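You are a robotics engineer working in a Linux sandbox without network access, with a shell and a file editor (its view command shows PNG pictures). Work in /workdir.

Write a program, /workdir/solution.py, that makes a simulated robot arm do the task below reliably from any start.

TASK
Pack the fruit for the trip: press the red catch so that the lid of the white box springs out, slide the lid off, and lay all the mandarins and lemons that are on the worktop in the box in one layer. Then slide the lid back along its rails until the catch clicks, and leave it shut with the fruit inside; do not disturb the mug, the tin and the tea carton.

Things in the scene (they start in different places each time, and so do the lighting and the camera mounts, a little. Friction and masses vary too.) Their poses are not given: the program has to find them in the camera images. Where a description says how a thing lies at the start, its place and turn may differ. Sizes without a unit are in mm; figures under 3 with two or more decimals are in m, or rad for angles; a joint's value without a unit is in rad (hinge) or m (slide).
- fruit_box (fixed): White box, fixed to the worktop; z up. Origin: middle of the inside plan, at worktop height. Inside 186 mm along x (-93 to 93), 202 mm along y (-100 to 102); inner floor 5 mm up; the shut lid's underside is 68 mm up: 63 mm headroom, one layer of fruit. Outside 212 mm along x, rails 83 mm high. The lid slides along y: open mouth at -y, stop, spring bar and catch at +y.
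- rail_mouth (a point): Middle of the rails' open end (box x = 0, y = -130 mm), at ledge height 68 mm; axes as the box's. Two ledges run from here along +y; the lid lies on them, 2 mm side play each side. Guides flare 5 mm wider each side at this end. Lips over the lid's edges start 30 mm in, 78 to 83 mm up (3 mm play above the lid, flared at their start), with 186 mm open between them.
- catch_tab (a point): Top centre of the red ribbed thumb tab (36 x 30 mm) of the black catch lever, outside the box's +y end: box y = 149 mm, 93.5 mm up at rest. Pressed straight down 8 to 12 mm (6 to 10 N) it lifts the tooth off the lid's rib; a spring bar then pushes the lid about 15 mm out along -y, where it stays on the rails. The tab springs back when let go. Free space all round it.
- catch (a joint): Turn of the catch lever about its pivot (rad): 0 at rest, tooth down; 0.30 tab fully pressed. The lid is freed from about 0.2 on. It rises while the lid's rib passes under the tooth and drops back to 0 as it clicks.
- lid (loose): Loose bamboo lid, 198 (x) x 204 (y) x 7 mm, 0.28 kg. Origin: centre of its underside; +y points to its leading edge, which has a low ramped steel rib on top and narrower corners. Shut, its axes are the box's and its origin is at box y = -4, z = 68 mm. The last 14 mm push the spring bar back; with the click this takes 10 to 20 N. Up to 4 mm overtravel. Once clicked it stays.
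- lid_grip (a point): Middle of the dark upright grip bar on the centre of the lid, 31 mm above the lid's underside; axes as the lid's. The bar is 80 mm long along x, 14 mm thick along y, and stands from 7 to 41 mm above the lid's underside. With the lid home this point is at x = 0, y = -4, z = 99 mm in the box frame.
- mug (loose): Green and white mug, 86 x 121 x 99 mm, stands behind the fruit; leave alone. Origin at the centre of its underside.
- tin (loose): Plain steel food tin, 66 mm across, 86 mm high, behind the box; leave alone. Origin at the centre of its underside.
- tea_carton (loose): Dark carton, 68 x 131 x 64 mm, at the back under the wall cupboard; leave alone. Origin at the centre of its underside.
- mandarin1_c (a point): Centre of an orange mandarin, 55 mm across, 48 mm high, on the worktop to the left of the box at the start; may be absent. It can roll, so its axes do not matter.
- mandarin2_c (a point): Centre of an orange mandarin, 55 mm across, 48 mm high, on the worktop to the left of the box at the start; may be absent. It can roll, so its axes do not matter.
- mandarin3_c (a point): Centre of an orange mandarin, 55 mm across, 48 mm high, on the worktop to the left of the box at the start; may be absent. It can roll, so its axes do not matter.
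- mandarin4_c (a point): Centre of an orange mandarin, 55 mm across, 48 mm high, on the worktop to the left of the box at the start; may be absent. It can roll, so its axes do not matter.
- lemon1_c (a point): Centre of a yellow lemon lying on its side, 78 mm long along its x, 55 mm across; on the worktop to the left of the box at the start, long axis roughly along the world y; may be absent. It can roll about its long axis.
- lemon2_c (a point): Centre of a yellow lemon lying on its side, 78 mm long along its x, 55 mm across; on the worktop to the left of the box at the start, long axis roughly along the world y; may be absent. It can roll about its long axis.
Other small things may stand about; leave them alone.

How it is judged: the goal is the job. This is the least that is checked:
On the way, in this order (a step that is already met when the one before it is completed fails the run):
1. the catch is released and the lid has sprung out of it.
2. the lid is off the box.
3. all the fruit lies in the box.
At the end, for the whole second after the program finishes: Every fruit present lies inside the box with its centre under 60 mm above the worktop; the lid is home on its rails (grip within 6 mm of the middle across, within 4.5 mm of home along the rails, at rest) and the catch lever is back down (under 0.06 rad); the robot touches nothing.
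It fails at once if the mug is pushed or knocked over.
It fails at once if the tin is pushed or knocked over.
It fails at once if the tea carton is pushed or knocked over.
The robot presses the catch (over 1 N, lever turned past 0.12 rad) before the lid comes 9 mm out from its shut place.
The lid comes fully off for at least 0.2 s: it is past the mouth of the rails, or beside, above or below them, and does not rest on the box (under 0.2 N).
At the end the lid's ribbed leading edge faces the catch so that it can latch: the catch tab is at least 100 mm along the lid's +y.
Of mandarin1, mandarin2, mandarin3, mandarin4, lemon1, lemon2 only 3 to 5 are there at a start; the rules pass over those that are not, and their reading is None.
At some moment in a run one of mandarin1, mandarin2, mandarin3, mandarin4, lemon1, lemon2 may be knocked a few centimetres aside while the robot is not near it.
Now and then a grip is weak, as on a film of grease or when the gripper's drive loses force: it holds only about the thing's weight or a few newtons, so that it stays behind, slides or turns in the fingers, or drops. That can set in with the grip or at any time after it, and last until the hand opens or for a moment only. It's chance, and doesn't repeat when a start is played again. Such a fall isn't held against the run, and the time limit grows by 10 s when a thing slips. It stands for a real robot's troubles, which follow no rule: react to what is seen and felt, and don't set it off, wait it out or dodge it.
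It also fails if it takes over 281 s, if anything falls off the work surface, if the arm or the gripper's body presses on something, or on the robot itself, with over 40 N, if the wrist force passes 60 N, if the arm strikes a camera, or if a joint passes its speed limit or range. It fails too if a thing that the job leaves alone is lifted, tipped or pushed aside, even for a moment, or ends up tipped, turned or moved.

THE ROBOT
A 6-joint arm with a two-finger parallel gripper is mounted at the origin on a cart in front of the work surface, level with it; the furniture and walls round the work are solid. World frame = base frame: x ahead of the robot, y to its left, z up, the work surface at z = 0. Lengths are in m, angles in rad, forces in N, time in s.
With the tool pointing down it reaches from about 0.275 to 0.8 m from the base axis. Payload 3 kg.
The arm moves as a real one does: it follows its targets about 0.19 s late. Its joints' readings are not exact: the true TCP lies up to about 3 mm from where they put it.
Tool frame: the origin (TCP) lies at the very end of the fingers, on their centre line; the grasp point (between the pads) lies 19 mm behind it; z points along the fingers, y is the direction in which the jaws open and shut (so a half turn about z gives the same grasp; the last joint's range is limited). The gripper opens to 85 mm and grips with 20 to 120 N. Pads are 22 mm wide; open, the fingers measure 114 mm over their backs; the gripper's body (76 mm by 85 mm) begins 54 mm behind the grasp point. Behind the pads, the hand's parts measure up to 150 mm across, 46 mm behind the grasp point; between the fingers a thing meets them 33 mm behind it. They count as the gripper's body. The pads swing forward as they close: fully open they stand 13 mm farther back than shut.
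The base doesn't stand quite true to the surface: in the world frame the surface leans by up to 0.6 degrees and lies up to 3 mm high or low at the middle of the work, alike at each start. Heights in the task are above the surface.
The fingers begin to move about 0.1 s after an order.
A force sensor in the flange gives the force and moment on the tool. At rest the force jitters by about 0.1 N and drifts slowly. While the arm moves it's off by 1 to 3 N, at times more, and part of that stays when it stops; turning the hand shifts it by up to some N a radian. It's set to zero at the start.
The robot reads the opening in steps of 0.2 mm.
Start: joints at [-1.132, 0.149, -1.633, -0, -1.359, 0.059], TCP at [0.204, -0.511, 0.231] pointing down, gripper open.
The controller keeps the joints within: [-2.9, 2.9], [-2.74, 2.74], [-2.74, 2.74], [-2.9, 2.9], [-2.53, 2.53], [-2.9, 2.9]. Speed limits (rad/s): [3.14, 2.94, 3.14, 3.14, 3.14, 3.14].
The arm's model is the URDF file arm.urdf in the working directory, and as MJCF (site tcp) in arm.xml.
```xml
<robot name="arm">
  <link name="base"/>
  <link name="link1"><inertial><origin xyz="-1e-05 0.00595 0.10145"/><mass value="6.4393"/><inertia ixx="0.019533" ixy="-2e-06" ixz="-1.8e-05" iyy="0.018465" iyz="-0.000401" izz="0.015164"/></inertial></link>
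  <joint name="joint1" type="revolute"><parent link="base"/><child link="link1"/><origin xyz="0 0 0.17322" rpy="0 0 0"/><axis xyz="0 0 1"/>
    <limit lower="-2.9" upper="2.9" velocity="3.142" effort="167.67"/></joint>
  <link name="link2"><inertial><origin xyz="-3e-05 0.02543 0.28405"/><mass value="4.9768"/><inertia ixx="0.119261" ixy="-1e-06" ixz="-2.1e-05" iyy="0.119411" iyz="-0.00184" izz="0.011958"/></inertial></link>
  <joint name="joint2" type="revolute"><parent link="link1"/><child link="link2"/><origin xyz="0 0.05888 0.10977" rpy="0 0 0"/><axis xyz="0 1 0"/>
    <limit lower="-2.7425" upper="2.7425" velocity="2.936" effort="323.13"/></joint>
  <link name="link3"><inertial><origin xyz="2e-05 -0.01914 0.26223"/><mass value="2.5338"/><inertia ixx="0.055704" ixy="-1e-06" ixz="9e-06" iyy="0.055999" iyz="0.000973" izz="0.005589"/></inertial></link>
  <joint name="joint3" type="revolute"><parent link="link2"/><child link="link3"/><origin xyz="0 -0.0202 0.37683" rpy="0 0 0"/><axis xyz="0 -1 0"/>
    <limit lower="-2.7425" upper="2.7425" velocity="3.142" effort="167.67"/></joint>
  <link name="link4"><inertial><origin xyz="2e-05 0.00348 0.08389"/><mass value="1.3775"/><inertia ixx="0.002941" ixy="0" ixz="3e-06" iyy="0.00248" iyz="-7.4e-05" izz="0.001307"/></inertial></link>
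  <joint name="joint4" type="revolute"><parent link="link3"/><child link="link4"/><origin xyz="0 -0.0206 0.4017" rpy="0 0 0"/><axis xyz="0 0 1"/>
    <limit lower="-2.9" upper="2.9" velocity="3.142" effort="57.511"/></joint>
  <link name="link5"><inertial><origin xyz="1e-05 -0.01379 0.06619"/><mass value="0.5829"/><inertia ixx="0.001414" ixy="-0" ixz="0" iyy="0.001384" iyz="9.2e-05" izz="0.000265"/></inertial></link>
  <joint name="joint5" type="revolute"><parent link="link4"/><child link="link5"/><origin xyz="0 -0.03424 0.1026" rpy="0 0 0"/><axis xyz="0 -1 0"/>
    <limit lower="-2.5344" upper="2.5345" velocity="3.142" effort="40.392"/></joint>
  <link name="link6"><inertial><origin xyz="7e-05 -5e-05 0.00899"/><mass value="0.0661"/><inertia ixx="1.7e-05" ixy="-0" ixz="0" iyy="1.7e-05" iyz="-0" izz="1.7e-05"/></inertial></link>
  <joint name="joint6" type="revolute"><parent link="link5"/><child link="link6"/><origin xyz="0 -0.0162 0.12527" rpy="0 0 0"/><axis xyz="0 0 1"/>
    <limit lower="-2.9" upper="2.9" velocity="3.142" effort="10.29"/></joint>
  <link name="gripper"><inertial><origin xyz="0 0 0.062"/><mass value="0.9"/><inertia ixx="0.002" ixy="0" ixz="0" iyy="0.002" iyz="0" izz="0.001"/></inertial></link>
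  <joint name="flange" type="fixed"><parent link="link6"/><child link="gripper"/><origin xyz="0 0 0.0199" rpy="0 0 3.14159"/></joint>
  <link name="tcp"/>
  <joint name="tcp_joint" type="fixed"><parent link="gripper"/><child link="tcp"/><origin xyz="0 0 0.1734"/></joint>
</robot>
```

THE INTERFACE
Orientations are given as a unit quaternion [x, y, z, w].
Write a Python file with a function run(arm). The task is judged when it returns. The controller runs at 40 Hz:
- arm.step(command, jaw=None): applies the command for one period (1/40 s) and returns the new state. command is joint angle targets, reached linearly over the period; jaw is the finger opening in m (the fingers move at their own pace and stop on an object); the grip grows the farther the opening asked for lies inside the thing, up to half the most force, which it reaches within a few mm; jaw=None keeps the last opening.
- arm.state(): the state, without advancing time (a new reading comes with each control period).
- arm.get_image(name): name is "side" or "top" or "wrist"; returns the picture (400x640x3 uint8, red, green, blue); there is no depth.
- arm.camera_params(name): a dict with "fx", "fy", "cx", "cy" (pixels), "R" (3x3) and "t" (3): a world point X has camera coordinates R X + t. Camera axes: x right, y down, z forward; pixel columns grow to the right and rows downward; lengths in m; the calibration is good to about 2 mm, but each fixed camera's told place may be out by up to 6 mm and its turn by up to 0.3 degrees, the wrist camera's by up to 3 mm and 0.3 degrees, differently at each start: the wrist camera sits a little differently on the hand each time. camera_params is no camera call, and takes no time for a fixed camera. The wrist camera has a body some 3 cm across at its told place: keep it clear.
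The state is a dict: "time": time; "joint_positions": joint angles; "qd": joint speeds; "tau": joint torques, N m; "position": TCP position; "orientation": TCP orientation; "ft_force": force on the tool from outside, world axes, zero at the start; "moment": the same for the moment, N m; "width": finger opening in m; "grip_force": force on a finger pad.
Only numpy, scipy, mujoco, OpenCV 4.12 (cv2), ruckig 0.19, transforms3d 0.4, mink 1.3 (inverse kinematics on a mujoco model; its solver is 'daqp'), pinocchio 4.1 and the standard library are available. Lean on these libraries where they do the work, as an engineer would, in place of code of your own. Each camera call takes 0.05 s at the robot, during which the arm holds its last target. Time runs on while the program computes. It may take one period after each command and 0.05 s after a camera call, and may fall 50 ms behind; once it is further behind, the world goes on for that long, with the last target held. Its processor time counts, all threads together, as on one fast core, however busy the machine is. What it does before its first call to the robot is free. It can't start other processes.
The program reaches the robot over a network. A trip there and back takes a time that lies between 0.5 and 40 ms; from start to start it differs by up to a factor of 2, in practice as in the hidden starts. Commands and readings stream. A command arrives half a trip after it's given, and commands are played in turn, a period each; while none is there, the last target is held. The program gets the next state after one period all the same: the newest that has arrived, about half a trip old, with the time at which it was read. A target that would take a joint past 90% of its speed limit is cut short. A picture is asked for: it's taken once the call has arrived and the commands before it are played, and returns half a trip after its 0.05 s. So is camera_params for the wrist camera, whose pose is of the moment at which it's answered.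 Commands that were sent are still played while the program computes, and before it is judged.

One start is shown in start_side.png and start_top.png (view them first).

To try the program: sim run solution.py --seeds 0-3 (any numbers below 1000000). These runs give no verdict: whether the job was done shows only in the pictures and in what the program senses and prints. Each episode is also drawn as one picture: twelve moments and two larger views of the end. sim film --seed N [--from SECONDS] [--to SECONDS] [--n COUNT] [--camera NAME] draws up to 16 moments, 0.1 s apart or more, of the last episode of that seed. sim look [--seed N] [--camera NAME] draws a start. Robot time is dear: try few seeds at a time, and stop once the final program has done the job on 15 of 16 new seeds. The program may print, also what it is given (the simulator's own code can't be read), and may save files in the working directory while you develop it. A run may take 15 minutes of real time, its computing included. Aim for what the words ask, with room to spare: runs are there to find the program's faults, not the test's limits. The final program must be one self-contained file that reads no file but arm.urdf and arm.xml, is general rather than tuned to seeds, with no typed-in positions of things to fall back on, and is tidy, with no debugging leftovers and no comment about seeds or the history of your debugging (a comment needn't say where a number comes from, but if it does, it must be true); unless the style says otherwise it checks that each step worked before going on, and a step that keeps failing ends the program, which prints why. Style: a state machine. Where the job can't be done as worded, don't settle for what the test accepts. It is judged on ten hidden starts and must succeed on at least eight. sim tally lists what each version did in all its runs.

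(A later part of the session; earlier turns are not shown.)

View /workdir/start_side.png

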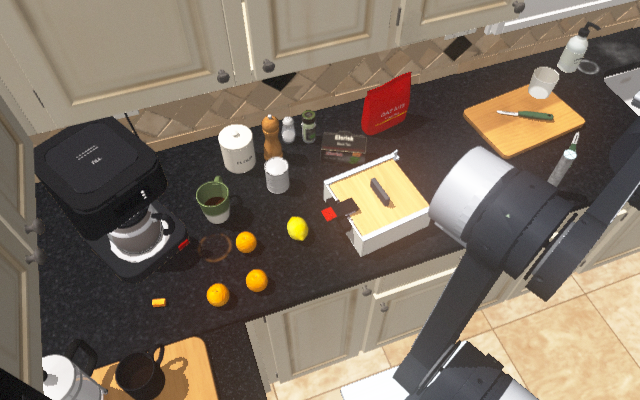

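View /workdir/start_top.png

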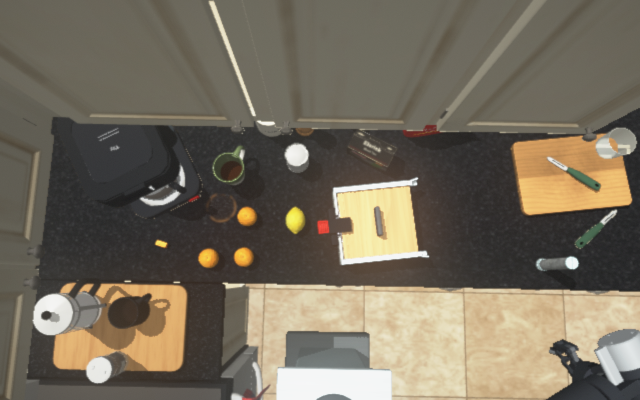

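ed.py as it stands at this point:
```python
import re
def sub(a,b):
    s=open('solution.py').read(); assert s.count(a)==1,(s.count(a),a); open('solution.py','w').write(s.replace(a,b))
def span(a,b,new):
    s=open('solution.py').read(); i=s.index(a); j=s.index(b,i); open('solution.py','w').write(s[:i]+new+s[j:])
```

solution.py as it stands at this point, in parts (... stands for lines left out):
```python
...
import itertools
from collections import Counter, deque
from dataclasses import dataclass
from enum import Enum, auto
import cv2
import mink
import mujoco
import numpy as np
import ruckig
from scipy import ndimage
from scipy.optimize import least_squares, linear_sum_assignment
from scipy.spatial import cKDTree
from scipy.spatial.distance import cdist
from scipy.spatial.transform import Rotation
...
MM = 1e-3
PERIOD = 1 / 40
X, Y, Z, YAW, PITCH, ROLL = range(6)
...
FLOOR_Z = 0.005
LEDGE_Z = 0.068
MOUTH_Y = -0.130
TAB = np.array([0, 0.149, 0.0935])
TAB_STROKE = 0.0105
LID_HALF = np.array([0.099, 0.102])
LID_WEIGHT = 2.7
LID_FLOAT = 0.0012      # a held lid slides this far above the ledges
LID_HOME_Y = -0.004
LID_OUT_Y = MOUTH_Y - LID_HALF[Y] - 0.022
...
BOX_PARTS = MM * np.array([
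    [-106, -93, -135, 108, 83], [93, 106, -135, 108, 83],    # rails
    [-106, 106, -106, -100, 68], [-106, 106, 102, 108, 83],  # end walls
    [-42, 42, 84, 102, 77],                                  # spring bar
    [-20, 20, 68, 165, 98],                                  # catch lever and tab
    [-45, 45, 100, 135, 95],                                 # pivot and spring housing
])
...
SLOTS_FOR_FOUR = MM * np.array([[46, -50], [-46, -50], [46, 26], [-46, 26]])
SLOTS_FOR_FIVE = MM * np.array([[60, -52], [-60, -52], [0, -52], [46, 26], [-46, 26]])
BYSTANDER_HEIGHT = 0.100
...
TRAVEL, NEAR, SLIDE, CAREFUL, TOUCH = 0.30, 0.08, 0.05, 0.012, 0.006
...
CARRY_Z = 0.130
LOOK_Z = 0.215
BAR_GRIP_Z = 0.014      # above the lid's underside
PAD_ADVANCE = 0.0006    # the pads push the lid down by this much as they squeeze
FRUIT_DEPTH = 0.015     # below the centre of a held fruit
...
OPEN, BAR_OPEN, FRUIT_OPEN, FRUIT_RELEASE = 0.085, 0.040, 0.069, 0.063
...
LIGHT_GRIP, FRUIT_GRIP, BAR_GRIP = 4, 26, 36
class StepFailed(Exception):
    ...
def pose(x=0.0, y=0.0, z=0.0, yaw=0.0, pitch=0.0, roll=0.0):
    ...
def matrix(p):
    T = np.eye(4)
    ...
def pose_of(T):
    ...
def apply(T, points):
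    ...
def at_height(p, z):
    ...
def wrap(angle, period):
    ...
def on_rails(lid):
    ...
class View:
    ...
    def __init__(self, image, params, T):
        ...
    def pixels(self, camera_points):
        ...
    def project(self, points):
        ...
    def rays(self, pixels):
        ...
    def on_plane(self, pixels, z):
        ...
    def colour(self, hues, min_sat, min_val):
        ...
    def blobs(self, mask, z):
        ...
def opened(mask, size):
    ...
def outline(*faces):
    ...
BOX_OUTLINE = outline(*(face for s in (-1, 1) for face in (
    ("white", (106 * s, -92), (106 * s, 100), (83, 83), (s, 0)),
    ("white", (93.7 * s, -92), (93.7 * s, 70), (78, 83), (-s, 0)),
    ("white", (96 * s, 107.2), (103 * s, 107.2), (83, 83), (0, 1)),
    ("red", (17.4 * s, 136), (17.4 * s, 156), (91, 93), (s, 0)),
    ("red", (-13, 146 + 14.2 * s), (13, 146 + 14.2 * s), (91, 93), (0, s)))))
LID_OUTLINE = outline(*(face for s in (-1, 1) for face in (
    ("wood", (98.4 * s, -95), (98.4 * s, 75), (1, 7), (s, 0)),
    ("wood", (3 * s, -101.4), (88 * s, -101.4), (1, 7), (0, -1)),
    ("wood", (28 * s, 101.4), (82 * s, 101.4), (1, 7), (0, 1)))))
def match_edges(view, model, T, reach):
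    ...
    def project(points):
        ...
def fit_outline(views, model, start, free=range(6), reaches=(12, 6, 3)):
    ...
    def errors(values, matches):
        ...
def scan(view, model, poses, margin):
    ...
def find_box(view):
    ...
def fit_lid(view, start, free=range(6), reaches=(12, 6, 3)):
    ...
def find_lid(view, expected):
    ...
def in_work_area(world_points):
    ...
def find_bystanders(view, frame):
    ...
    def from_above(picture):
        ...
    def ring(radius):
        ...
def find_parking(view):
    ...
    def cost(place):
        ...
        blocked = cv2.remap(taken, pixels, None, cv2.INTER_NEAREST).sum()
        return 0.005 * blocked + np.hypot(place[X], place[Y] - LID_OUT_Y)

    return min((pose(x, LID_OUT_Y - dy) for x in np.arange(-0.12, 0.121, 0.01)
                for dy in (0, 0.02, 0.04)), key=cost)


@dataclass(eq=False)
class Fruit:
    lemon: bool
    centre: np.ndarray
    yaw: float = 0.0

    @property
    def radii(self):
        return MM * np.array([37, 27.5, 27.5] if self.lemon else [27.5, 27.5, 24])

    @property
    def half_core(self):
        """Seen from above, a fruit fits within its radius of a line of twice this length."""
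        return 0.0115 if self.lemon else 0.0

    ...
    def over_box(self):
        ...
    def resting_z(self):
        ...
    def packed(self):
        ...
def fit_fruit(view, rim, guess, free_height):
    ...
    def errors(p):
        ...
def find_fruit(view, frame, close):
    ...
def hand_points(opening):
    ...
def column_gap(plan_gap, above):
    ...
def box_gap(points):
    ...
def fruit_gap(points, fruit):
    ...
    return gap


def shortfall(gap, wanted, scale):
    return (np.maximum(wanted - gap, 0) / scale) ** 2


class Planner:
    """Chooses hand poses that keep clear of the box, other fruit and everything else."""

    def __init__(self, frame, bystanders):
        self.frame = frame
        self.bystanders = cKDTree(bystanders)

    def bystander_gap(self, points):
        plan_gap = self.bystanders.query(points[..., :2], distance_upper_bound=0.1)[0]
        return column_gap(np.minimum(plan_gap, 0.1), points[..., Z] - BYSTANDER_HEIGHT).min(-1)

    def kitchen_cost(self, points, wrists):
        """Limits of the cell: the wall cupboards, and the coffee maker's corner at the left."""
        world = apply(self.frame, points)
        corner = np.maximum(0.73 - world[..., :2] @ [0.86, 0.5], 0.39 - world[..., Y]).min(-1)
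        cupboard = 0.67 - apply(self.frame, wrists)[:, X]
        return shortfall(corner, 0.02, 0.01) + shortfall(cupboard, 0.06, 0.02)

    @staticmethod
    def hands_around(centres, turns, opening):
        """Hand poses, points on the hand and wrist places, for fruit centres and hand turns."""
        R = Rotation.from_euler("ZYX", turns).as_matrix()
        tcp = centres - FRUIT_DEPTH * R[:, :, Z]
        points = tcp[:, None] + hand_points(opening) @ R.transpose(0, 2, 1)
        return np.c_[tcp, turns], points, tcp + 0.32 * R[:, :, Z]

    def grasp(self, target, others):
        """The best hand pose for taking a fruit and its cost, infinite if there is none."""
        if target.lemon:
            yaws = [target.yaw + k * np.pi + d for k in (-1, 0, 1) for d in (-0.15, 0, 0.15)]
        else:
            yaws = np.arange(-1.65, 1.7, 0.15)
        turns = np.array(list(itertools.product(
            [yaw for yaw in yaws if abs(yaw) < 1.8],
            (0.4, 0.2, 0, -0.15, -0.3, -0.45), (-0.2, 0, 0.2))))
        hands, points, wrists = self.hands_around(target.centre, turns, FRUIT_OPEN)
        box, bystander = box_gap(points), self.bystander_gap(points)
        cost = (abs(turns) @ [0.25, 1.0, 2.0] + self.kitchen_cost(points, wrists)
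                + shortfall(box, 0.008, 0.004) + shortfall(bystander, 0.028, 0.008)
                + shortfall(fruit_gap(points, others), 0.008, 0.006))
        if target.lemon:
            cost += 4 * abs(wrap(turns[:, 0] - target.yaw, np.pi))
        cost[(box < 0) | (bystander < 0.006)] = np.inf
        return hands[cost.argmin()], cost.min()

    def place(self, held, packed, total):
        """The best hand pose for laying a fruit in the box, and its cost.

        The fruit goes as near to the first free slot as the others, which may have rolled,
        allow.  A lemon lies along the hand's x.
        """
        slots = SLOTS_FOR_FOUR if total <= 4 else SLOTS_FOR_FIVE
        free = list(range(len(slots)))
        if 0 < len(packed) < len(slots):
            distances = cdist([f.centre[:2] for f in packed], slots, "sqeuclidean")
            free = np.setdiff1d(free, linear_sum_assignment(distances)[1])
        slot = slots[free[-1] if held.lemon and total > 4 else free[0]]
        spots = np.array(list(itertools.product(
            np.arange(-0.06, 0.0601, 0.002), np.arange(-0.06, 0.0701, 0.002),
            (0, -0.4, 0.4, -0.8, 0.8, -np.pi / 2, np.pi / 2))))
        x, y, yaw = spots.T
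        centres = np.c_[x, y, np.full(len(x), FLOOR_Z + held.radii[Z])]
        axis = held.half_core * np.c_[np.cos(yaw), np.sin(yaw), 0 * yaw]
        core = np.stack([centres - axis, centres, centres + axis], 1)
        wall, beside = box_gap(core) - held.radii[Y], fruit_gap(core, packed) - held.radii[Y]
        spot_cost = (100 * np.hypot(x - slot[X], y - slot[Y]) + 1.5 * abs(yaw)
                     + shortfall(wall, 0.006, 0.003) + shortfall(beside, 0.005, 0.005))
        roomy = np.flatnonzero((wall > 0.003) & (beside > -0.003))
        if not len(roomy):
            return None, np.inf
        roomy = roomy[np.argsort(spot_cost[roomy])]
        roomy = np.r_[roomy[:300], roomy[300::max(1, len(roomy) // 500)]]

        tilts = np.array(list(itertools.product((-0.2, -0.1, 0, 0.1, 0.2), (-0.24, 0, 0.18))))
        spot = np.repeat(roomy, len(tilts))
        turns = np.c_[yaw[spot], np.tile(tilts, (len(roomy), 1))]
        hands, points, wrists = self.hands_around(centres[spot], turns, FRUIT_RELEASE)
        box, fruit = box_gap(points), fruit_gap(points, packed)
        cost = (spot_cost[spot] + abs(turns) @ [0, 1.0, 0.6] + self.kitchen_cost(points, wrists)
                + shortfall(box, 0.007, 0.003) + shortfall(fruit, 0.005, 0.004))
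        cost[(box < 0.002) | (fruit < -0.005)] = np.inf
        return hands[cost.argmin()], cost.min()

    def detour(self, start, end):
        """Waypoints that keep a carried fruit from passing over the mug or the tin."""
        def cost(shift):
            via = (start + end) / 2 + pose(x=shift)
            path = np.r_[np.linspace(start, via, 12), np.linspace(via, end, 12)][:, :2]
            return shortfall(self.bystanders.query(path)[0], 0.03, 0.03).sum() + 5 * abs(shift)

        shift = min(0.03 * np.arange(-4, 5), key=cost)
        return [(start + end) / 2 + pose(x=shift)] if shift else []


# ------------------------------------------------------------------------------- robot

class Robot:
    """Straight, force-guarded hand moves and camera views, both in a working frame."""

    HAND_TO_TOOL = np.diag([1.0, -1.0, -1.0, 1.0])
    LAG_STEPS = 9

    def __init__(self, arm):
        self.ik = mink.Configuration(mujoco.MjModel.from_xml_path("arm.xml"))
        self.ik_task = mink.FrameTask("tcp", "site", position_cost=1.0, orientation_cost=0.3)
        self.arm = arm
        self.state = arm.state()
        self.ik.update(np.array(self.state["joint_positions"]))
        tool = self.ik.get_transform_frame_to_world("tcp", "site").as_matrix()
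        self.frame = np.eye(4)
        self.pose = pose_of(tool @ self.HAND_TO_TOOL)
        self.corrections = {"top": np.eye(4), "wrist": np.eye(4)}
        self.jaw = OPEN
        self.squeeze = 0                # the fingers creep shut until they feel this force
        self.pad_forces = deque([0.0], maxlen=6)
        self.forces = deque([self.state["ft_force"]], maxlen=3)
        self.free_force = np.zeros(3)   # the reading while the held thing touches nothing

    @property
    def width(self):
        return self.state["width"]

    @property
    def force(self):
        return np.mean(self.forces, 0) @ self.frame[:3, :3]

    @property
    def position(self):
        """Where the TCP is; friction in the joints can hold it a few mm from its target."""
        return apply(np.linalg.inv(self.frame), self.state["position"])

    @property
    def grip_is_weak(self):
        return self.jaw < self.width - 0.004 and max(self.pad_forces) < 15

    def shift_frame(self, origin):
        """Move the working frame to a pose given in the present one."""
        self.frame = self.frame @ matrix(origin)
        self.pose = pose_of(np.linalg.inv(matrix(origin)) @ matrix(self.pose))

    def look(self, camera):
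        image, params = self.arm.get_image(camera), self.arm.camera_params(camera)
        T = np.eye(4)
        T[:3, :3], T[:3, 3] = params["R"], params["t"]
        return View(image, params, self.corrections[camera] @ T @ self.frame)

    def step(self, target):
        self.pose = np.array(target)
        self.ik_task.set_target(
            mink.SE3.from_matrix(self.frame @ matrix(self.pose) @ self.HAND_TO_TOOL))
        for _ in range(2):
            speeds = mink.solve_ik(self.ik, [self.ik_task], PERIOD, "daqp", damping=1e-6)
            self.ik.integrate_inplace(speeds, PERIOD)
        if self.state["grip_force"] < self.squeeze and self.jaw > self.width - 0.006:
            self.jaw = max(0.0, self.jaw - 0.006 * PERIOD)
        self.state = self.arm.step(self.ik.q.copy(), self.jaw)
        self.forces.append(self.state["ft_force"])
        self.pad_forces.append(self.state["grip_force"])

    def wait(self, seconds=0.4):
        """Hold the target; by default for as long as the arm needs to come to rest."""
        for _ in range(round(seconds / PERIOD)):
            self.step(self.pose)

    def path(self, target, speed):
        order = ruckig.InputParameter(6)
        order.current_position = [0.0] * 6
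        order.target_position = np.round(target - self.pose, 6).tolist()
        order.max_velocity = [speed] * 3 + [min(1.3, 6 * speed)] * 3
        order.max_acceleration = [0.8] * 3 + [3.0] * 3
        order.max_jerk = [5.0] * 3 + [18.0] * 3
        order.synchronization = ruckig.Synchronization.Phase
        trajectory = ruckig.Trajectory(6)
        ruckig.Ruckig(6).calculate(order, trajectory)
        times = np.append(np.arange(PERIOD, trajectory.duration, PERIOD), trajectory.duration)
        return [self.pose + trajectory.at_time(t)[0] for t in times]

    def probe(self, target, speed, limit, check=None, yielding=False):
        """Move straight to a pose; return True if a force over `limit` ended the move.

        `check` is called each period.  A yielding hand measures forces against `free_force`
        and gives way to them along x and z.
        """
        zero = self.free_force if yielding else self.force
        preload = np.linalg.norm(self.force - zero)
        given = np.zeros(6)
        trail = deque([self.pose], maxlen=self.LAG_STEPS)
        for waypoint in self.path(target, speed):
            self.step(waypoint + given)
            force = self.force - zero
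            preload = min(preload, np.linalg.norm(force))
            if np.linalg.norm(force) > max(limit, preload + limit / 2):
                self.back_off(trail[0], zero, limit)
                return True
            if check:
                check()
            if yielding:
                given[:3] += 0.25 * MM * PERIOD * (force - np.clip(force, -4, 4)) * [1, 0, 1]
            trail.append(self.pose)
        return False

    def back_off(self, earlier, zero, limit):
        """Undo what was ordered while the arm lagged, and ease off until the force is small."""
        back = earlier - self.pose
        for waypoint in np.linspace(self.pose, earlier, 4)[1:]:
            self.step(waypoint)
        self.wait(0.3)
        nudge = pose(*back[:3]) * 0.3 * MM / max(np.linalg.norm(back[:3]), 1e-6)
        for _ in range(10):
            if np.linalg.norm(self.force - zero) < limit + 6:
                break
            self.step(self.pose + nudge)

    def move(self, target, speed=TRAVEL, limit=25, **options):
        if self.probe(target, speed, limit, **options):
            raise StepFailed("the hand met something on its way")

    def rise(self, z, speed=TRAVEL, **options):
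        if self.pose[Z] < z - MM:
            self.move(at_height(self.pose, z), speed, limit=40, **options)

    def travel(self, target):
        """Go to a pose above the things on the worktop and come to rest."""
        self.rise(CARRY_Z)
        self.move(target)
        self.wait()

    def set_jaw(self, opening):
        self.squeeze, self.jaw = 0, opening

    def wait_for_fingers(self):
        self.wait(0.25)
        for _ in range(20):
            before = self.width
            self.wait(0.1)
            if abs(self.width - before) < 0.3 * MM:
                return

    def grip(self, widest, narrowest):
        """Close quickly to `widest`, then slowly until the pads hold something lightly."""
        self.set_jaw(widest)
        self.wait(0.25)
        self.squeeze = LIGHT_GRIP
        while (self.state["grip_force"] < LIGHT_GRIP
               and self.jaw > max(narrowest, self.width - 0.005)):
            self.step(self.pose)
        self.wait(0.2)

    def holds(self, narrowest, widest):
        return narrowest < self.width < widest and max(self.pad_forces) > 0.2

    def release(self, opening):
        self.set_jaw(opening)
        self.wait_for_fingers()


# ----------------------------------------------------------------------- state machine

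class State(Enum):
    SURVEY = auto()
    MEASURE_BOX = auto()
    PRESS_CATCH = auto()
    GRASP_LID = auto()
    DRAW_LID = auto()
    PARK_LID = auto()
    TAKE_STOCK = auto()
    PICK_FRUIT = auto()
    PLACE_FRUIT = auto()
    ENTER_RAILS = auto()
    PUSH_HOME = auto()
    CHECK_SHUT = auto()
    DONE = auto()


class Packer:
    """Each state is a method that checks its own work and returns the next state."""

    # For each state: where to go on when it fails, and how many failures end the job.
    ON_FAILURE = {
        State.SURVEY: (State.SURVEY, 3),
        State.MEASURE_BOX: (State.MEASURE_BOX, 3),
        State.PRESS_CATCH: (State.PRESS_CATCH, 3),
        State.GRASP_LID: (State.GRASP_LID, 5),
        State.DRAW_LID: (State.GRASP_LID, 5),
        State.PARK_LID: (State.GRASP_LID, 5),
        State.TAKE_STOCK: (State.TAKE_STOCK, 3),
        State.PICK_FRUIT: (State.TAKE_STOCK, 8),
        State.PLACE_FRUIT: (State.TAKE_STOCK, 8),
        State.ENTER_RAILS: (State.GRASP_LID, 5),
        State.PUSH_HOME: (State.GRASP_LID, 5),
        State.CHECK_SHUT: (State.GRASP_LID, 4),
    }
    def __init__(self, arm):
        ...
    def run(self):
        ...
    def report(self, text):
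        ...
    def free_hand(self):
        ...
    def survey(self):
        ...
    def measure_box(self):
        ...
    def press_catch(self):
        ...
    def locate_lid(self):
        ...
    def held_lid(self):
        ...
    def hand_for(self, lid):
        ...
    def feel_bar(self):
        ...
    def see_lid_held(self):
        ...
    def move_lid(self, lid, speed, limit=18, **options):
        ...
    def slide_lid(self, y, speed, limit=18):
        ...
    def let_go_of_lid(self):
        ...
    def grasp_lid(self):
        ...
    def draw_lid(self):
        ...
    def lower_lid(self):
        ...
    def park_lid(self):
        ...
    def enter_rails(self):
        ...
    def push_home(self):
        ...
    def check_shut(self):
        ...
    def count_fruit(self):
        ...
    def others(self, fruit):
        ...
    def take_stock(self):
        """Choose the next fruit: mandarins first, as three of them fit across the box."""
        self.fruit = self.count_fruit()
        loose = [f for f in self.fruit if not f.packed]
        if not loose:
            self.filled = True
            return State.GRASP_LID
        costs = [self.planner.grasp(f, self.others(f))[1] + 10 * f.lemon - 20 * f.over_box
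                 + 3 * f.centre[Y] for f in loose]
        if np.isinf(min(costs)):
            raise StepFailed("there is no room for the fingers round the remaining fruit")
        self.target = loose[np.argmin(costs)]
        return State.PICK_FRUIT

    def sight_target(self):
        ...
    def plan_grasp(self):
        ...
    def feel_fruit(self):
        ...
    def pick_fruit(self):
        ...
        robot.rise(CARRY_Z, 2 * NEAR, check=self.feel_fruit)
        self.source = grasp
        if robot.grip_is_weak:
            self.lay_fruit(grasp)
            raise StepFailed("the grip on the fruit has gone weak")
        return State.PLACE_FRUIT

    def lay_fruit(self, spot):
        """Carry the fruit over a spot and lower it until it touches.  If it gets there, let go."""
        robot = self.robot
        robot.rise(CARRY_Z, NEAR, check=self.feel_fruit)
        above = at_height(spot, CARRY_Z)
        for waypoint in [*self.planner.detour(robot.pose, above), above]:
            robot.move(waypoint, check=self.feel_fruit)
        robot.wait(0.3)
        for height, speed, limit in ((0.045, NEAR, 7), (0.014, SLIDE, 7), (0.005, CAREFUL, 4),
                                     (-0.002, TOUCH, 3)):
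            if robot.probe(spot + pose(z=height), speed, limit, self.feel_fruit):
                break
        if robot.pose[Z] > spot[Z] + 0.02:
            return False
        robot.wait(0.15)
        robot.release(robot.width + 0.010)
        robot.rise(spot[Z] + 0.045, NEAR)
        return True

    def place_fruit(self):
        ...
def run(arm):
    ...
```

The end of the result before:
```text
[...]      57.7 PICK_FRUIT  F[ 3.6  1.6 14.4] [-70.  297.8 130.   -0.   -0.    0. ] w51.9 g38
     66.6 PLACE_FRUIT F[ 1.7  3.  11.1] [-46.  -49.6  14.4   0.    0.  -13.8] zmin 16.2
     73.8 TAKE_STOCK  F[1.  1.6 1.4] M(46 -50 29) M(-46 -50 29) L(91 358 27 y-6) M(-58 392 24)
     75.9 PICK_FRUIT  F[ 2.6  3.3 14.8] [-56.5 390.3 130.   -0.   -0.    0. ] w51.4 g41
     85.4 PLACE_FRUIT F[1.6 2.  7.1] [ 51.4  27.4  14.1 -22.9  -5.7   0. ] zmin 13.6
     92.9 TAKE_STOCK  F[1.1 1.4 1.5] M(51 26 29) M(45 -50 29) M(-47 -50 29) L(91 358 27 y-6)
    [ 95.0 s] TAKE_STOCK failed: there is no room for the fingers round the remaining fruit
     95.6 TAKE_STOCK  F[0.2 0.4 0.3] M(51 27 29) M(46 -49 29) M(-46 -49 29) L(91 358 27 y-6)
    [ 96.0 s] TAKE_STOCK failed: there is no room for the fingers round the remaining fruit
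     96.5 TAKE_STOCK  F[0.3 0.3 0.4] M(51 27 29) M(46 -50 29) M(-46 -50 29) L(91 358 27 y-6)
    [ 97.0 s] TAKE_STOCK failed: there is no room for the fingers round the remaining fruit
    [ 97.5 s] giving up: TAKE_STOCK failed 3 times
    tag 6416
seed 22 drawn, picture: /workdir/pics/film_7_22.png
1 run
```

```bash
cd /workdir; cat > t7.py <<'E'
from solution import *
import pickle,sys
S,L,F,T=pickle.load(open(f'd/r{sys.argv[1]}.pkl','rb'))
top=View(S[0][2],S[0][3],T);by=find_bystanders(top,F);P3=np.c_[by,0*by[:,0]+.1]
I=[]
for k in [0]+[k for k,s in enumerate(S) if 'PICK' in s[1]][:1]:
    v=top if k==0 else View(*S[k][2:]);im=S[k][2][...,::-1].copy();sc=6 if k==0 else 1.5
    im=cv2.resize(im,None,fx=sc,fy=sc,interpolation=cv2.INTER_CUBIC)
    for p in (v.project(P3)+.5)*sc: 
        if abs(p).max()<1e4: cv2.circle(im,(int(p[0]),int(p[1])),0,(255,0,255))
    I.append(im[950:1550,1050:1850] if k==0 else im)
cv2.imwrite('d/m.png',np.hstack(I))
E
python3 t7.py 6416
```

View /workdir/d/m.png

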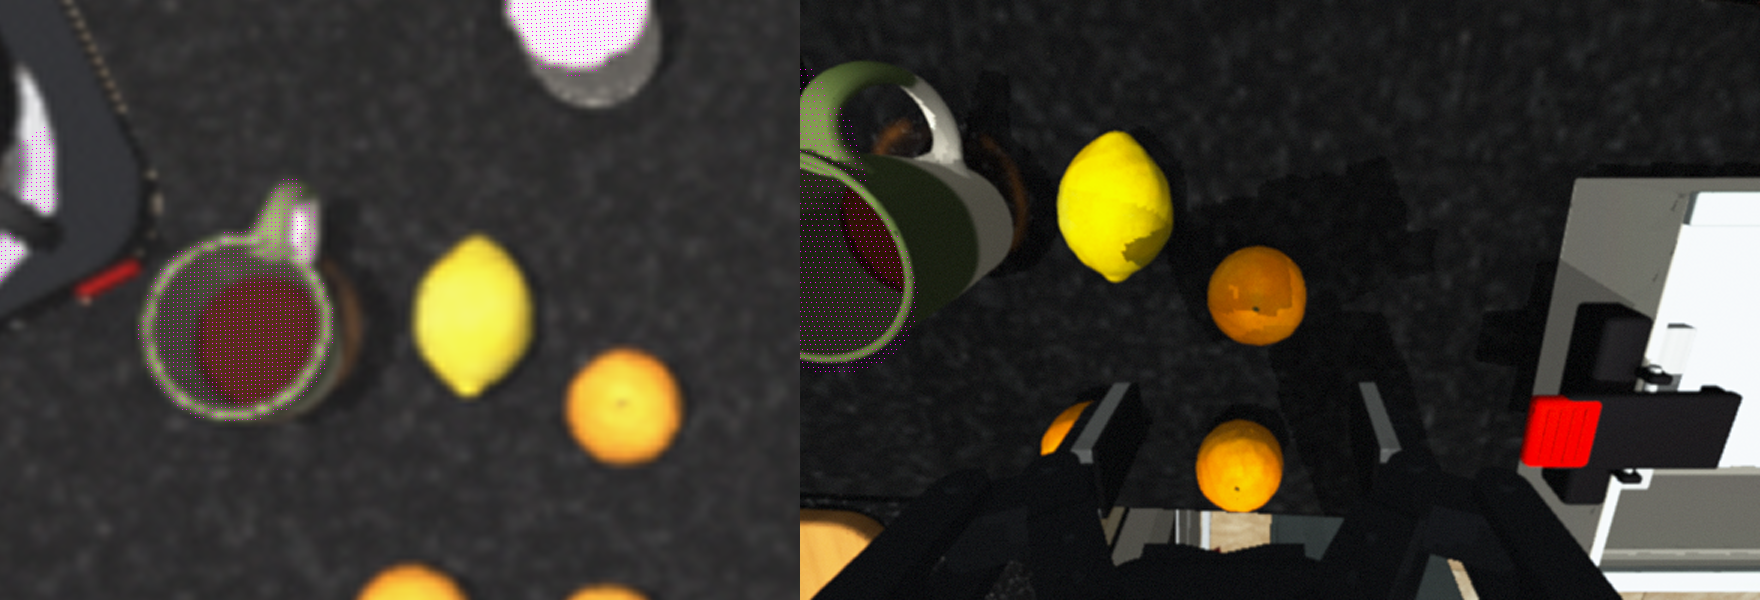

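```bash
cd /workdir; python3 - <<'E'
from ed import *
sub('''class Planner:''','''@dataclass
class Grasp:
    hand: np.ndarray
    opening: float
    withdrawn: float    # how much less deep than usual the fruit sits between the fingers
    cost: float         # infinite if the hand does not fit


class Planner:''')
span('    def grasp(self, target, others):','    def place(self','''    def crowding(self, points, others):
        """Cost of each set of points for lying near anything, infinite if too near."""
        box, bystander = box_gap(points), self.bystander_gap(points)
        cost = (shortfall(box, 0.008, 0.004) + shortfall(bystander, 0.026, 0.007)
                + shortfall(fruit_gap(points, others), 0.008, 0.005))
        return np.where((box < 0.001) | (bystander < 0.008), np.inf, cost)

    def grasp(self, target, others, by_ends=False):
        """The best grasp of a fruit.  A lemon is taken across its middle unless told otherwise."""
        if by_ends:
            openings, skews = [OPEN], [np.pi / 2]
        else:
            openings, skews = [FRUIT_OPEN, FRUIT_OPEN - 0.005], np.arange(-0.4, 0.41, 0.2)
        if target.lemon:
            yaws = [target.yaw + k * np.pi + skew for k in (-1, 0, 1) for skew in skews]
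        else:
            yaws = np.arange(-1.6, 1.7, 0.2)
        turns = np.array(list(itertools.product(
            [yaw for yaw in yaws if abs(yaw) < 1.9],
            (0.4, 0.2, 0, -0.2, -0.4), (-0.38, -0.2, 0, 0.2, 0.38))))
        up = Rotation.from_euler("ZYX", turns).apply([0, 0, 1])
        turn_cost = abs(turns) @ [0.25, 1.0, 2.0]
        if target.lemon and not by_ends:
            turn_cost += 3 * abs(wrap(turns[:, 0] - target.yaw, np.pi))

        grasps = []
        for opening in openings:
            _, points, _ = self.hands_around(target.centre, turns, opening)
            too_low = FLOOR_Z * target.over_box + 0.004 - points[..., Z].min(1)
            withdrawn = np.maximum(too_low, 0) / up[:, Z]
            hands, points, wrists = self.hands_around(
                target.centre + withdrawn[:, None] * up, turns, opening)
            cost = (turn_cost + self.kitchen_cost(points, wrists) + self.crowding(points, others)
                    + 100 * (openings[0] - opening) + np.where(withdrawn > 0.007, np.inf, 0))
            best = cost.argmin()
            grasps.append(Grasp(hands[best], opening, withdrawn[best], cost[best]))
        return min(grasps, key=lambda grasp: grasp.cost)

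    def way_out(self, target, others, grasp):
        """The shift along the worktop that brings a hemmed-in fruit furthest into the open."""
        hand = apply(matrix(grasp.hand), hand_points(grasp.opening))

        def room(shift):
            sweep = np.linspace(0, 1, 5)[:, None, None] * shift[:3]
            centre = (target.centre + shift[:3])[None, None]
            if (np.isinf(self.crowding(hand + sweep, others)).any()
                    or not in_work_area(apply(self.frame, centre[0, 0]) - [0.03, 0, 0])):
                return -np.inf
            return min(box_gap(centre), self.bystander_gap(centre), fruit_gap(centre, others))[0]

        return max((pose(0.045 * np.cos(a), 0.045 * np.sin(a))
                    for a in np.linspace(0, 2 * np.pi, 16, endpoint=False)), key=room)

''')
sub('''        return max((pose(0.045 * np.cos(a), 0.045 * np.sin(a))
                    for a in np.linspace(0, 2 * np.pi, 16, endpoint=False)), key=room)
''','''        shift = max((pose(0.045 * np.cos(a), 0.045 * np.sin(a))
                     for a in np.linspace(0, 2 * np.pi, 16, endpoint=False)), key=room)
        if np.isinf(room(shift)):
            raise StepFailed("the fruit cannot be moved into the open")
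        return shift
''')
sub('    PICK_FRUIT = auto()\n','    FREE_LEMON = auto()\n    PICK_FRUIT = auto()\n')
sub('        State.PICK_FRUIT: (','        State.FREE_LEMON: (State.TAKE_STOCK, 3),\n        State.PICK_FRUIT: (')
span('        costs = [self.planner.grasp(f','    def lay_fruit','''        costs = {f: self.planner.grasp(f, self.others(f)).cost for f in loose}
        self.target = min(loose, key=lambda f: (min(costs[f], 100) + 10 * f.lemon
                                                - 20 * f.over_box + 3 * f.centre[Y]))
        if self.target.lemon and not self.target.over_box:
            by_ends = self.planner.grasp(self.target, self.others(self.target), by_ends=True)
            if by_ends.cost + 6 < costs[self.target]:
                return State.FREE_LEMON
        return State.PICK_FRUIT

    def sight_target(self):
        """Find the chosen fruit and its neighbours again from close by.  Returns how far off it was."""
        seen = find_fruit(self.robot.look("wrist"), self.robot.frame, close=True)
        distances = [np.linalg.norm(f.centre - self.target.centre) for f in seen]
        if min(distances, default=np.inf) > 0.07:
            raise StepFailed("the fruit is no longer there")
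        hidden = [old for old in self.others(self.target)
                  if old.packed or all(np.linalg.norm(old.centre - f.centre) > 0.04 for f in seen)]
        self.target = seen[np.argmin(distances)]
        self.fruit = hidden + [f for f in seen if f is self.target or not f.over_box]
        return min(distances)

    def aim_at_target(self, by_ends=False):
        """Hover over the fruit until a fresh picture confirms its place.  Returns the grasp."""
        moved = np.inf
        for _ in range(7):
            grasp = self.planner.grasp(self.target, self.others(self.target), by_ends)
            if np.isinf(grasp.cost):
                raise StepFailed("there is no room for the fingers round the fruit")
            self.robot.set_jaw(grasp.opening)
            self.robot.travel(at_height(grasp.hand, CARRY_Z))
            if moved < 0.003:
                return grasp
            moved = self.sight_target()
        raise StepFailed("the fruit does not lie still")

    def feel_fruit(self):
        if not self.robot.holds(0.040, 0.068):
            raise StepFailed("the fingers do not hold the fruit")

    def reach_round(self, grasp):
        """Lower the open fingers round the fruit, slowly where a fingertip nears the worktop."""
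        robot = self.robot
        robot.move(grasp.hand + pose(z=0.05), 2 * NEAR, 12)
        if grasp.withdrawn:
            robot.move(grasp.hand + pose(z=0.005), SLIDE, 8)
            robot.probe(grasp.hand, CAREFUL, 4)
        else:
            robot.move(grasp.hand, SLIDE, 8)

    def free_lemon(self):
        """Take a lemon that has no room at its sides by the ends, and move it into the open."""
        robot = self.robot
        grasp = self.aim_at_target(by_ends=True)
        shift = self.planner.way_out(self.target, self.others(self.target), grasp)
        self.reach_round(grasp)
        robot.grip(0.082, 0.060)
        if not robot.holds(0.060, OPEN):
            raise StepFailed("the fingers do not hold the lemon")
        robot.move(grasp.hand + pose(z=0.005), SLIDE)
        robot.move(robot.pose + shift, SLIDE)
        robot.probe(grasp.hand + shift, TOUCH, 3)
        robot.release(OPEN)
        robot.rise(CARRY_Z, 2 * NEAR)
        return State.TAKE_STOCK

    def pick_fruit(self):
        robot = self.robot
        packed = [f for f in self.others(self.target) if f.packed]
        spot, cost = self.planner.place(self.target, packed, self.fruit_count)
        if np.isinf(cost):
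            raise StepFailed("there is no room left in the box")
        grasp = self.aim_at_target()
        self.source = grasp.hand
        self.spot = pose_of(matrix(spot) @ matrix(pose(z=grasp.withdrawn)))
        self.reach_round(grasp)
        robot.grip(0.060, 0.042)
        self.feel_fruit()
        robot.rise(grasp.hand[Z] + 0.012, SLIDE)
        robot.squeeze = FRUIT_GRIP
        robot.wait(0.15)
        robot.rise(CARRY_Z, 2 * NEAR, check=self.feel_fruit)
        if robot.grip_is_weak:
            self.lay_fruit(self.source)
            raise StepFailed("the grip on the fruit has gone weak")
        return State.PLACE_FRUIT

''')
E
cat > t8.py <<'E'
from solution import *
import pickle,sys,time
np.set_printoptions(precision=3,suppress=True)
S,L,F,T=pickle.load(open(f'd/r6416.pkl','rb'))
top=View(S[0][2],S[0][3],T);P=Planner(F,find_bystanders(top,F))
for c in [(.091,.345),(.091,.358),(.091,.37),(.091,.385),(0,.22),(0,.2),(.07,.16),(.07,.14)]:
  for lem,e in ((1,0),(1,1),(0,0)):
    f=Fruit(lem,np.r_[c,.024+.0035*lem],-.1);t=time.time();g=P.grasp(f,[],e);p=apply(matrix(g.hand),hand_points(g.opening))[None]
    print(c,lem,e,g.hand[3:],g.opening,'%.4f %.2f'%(g.withdrawn,g.cost),P.bystander_gap(p),box_gap(p),'%.2f'%(time.time()-t),P.way_out(f,[],g)[:2] if e and g.cost<1e9 else '')
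E
python3 t8.py
```

```text
(0.091, 0.345) 1 0 [-0.1   0.    0.38] 0.069 0.0000 1.46 [0.02] [0.086] 0.04 
(0.091, 0.345) 1 1 [1.471 0.    0.   ] 0.085 0.0000 0.37 [0.03] [0.138] 0.01 [-0.032 -0.032]
(0.091, 0.345) 0 0 [-1.2  0.   0. ] 0.069 0.0000 0.30 [0.026] [0.089] 0.11 
(0.091, 0.358) 1 0 [-0.5   0.2   0.38] 0.069 0.0019 3.32 [0.019] [0.098] 0.03 
(0.091, 0.358) 1 1 [ 1.471 -0.2    0.   ] 0.085 0.0000 0.57 [0.029] [0.14] 0.01 [-0.    -0.045]
(0.091, 0.358) 0 0 [ 1.4 -0.2  0. ] 0.069 0.0000 0.55 [0.028] [0.138] 0.10 
(0.091, 0.37) 1 0 [-0.5   0.2   0.38] 0.069 0.0019 8.48 [0.009] [0.11] 0.03 
(0.091, 0.37) 1 1 [ 1.471 -0.4    0.   ] 0.085 0.0000 0.77 [0.03] [0.143] 0.01 [-0.    -0.045]
(0.091, 0.37) 0 0 [ 1.4 -0.4  0. ] 0.069 0.0000 0.75 [0.027] [0.141] 0.10 
(0.091, 0.385) 1 0 [-0.5   0.4  -0.38] 0.069 0.0029 inf [0.] [0.161] 0.03 
(0.091, 0.385) 1 1 [ 1.471 -0.4    0.   ] 0.085 0.0000 3.16 [0.015] [0.158] 0.01 [-0.    -0.045]
(0.091, 0.385) 0 0 [-1.4   0.4   0.38] 0.069 0.0070 1.92 [0.022] [0.064] 0.08 
(0, 0.22) 1 0 [-0.1   0.   -0.38] 0.069 0.0000 0.97 [0.096] [0.006] 0.02 
(0, 0.22) 1 1 [1.471 0.    0.   ] 0.085 0.0000 0.37 [0.1] [0.016] 0.00 [0.    0.045]
(0, 0.22) 0 0 [1.4 0.  0. ] 0.069 0.0000 0.35 [0.1] [0.015] 0.06 
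(0, 0.2) 1 0 [-0.5   0.4  -0.38] 0.069 0.0029 inf [0.097] [-0.013] 0.02 
(0, 0.2) 1 1 [1.471 0.2   0.   ] 0.085 0.0000 0.57 [0.1] [0.008] 0.00 [0.    0.045]
(0, 0.2) 0 0 [1.6 0.2 0. ] 0.069 0.0000 0.60 [0.1] [0.009] 0.06 
(0.07, 0.16) 1 0 [-0.1   0.   -0.38] 0.069 0.0000 0.96 [0.081] [0.006] 0.02 
(0.07, 0.16) 1 1 [-1.671  0.4   -0.38 ] 0.085 0.0005 inf [0.049] [-0.008] 0.00 
(0.07, 0.16) 0 0 [-0.    0.   -0.38] 0.069 0.0038 0.76 [0.073] [0.008] 0.05 
(0.07, 0.14) 1 0 [-0.5   0.4  -0.38] 0.069 0.0029 inf [0.05] [-0.003] 0.02 
(0.07, 0.14) 1 1 [-1.671  0.4   -0.38 ] 0.085 0.0005 inf [0.048] [-0.015] 0.00 
(0.07, 0.14) 0 0 [1.2 0.4 0.2] 0.069 0.0000 19.27 [0.033] [0.001] 0.05
```

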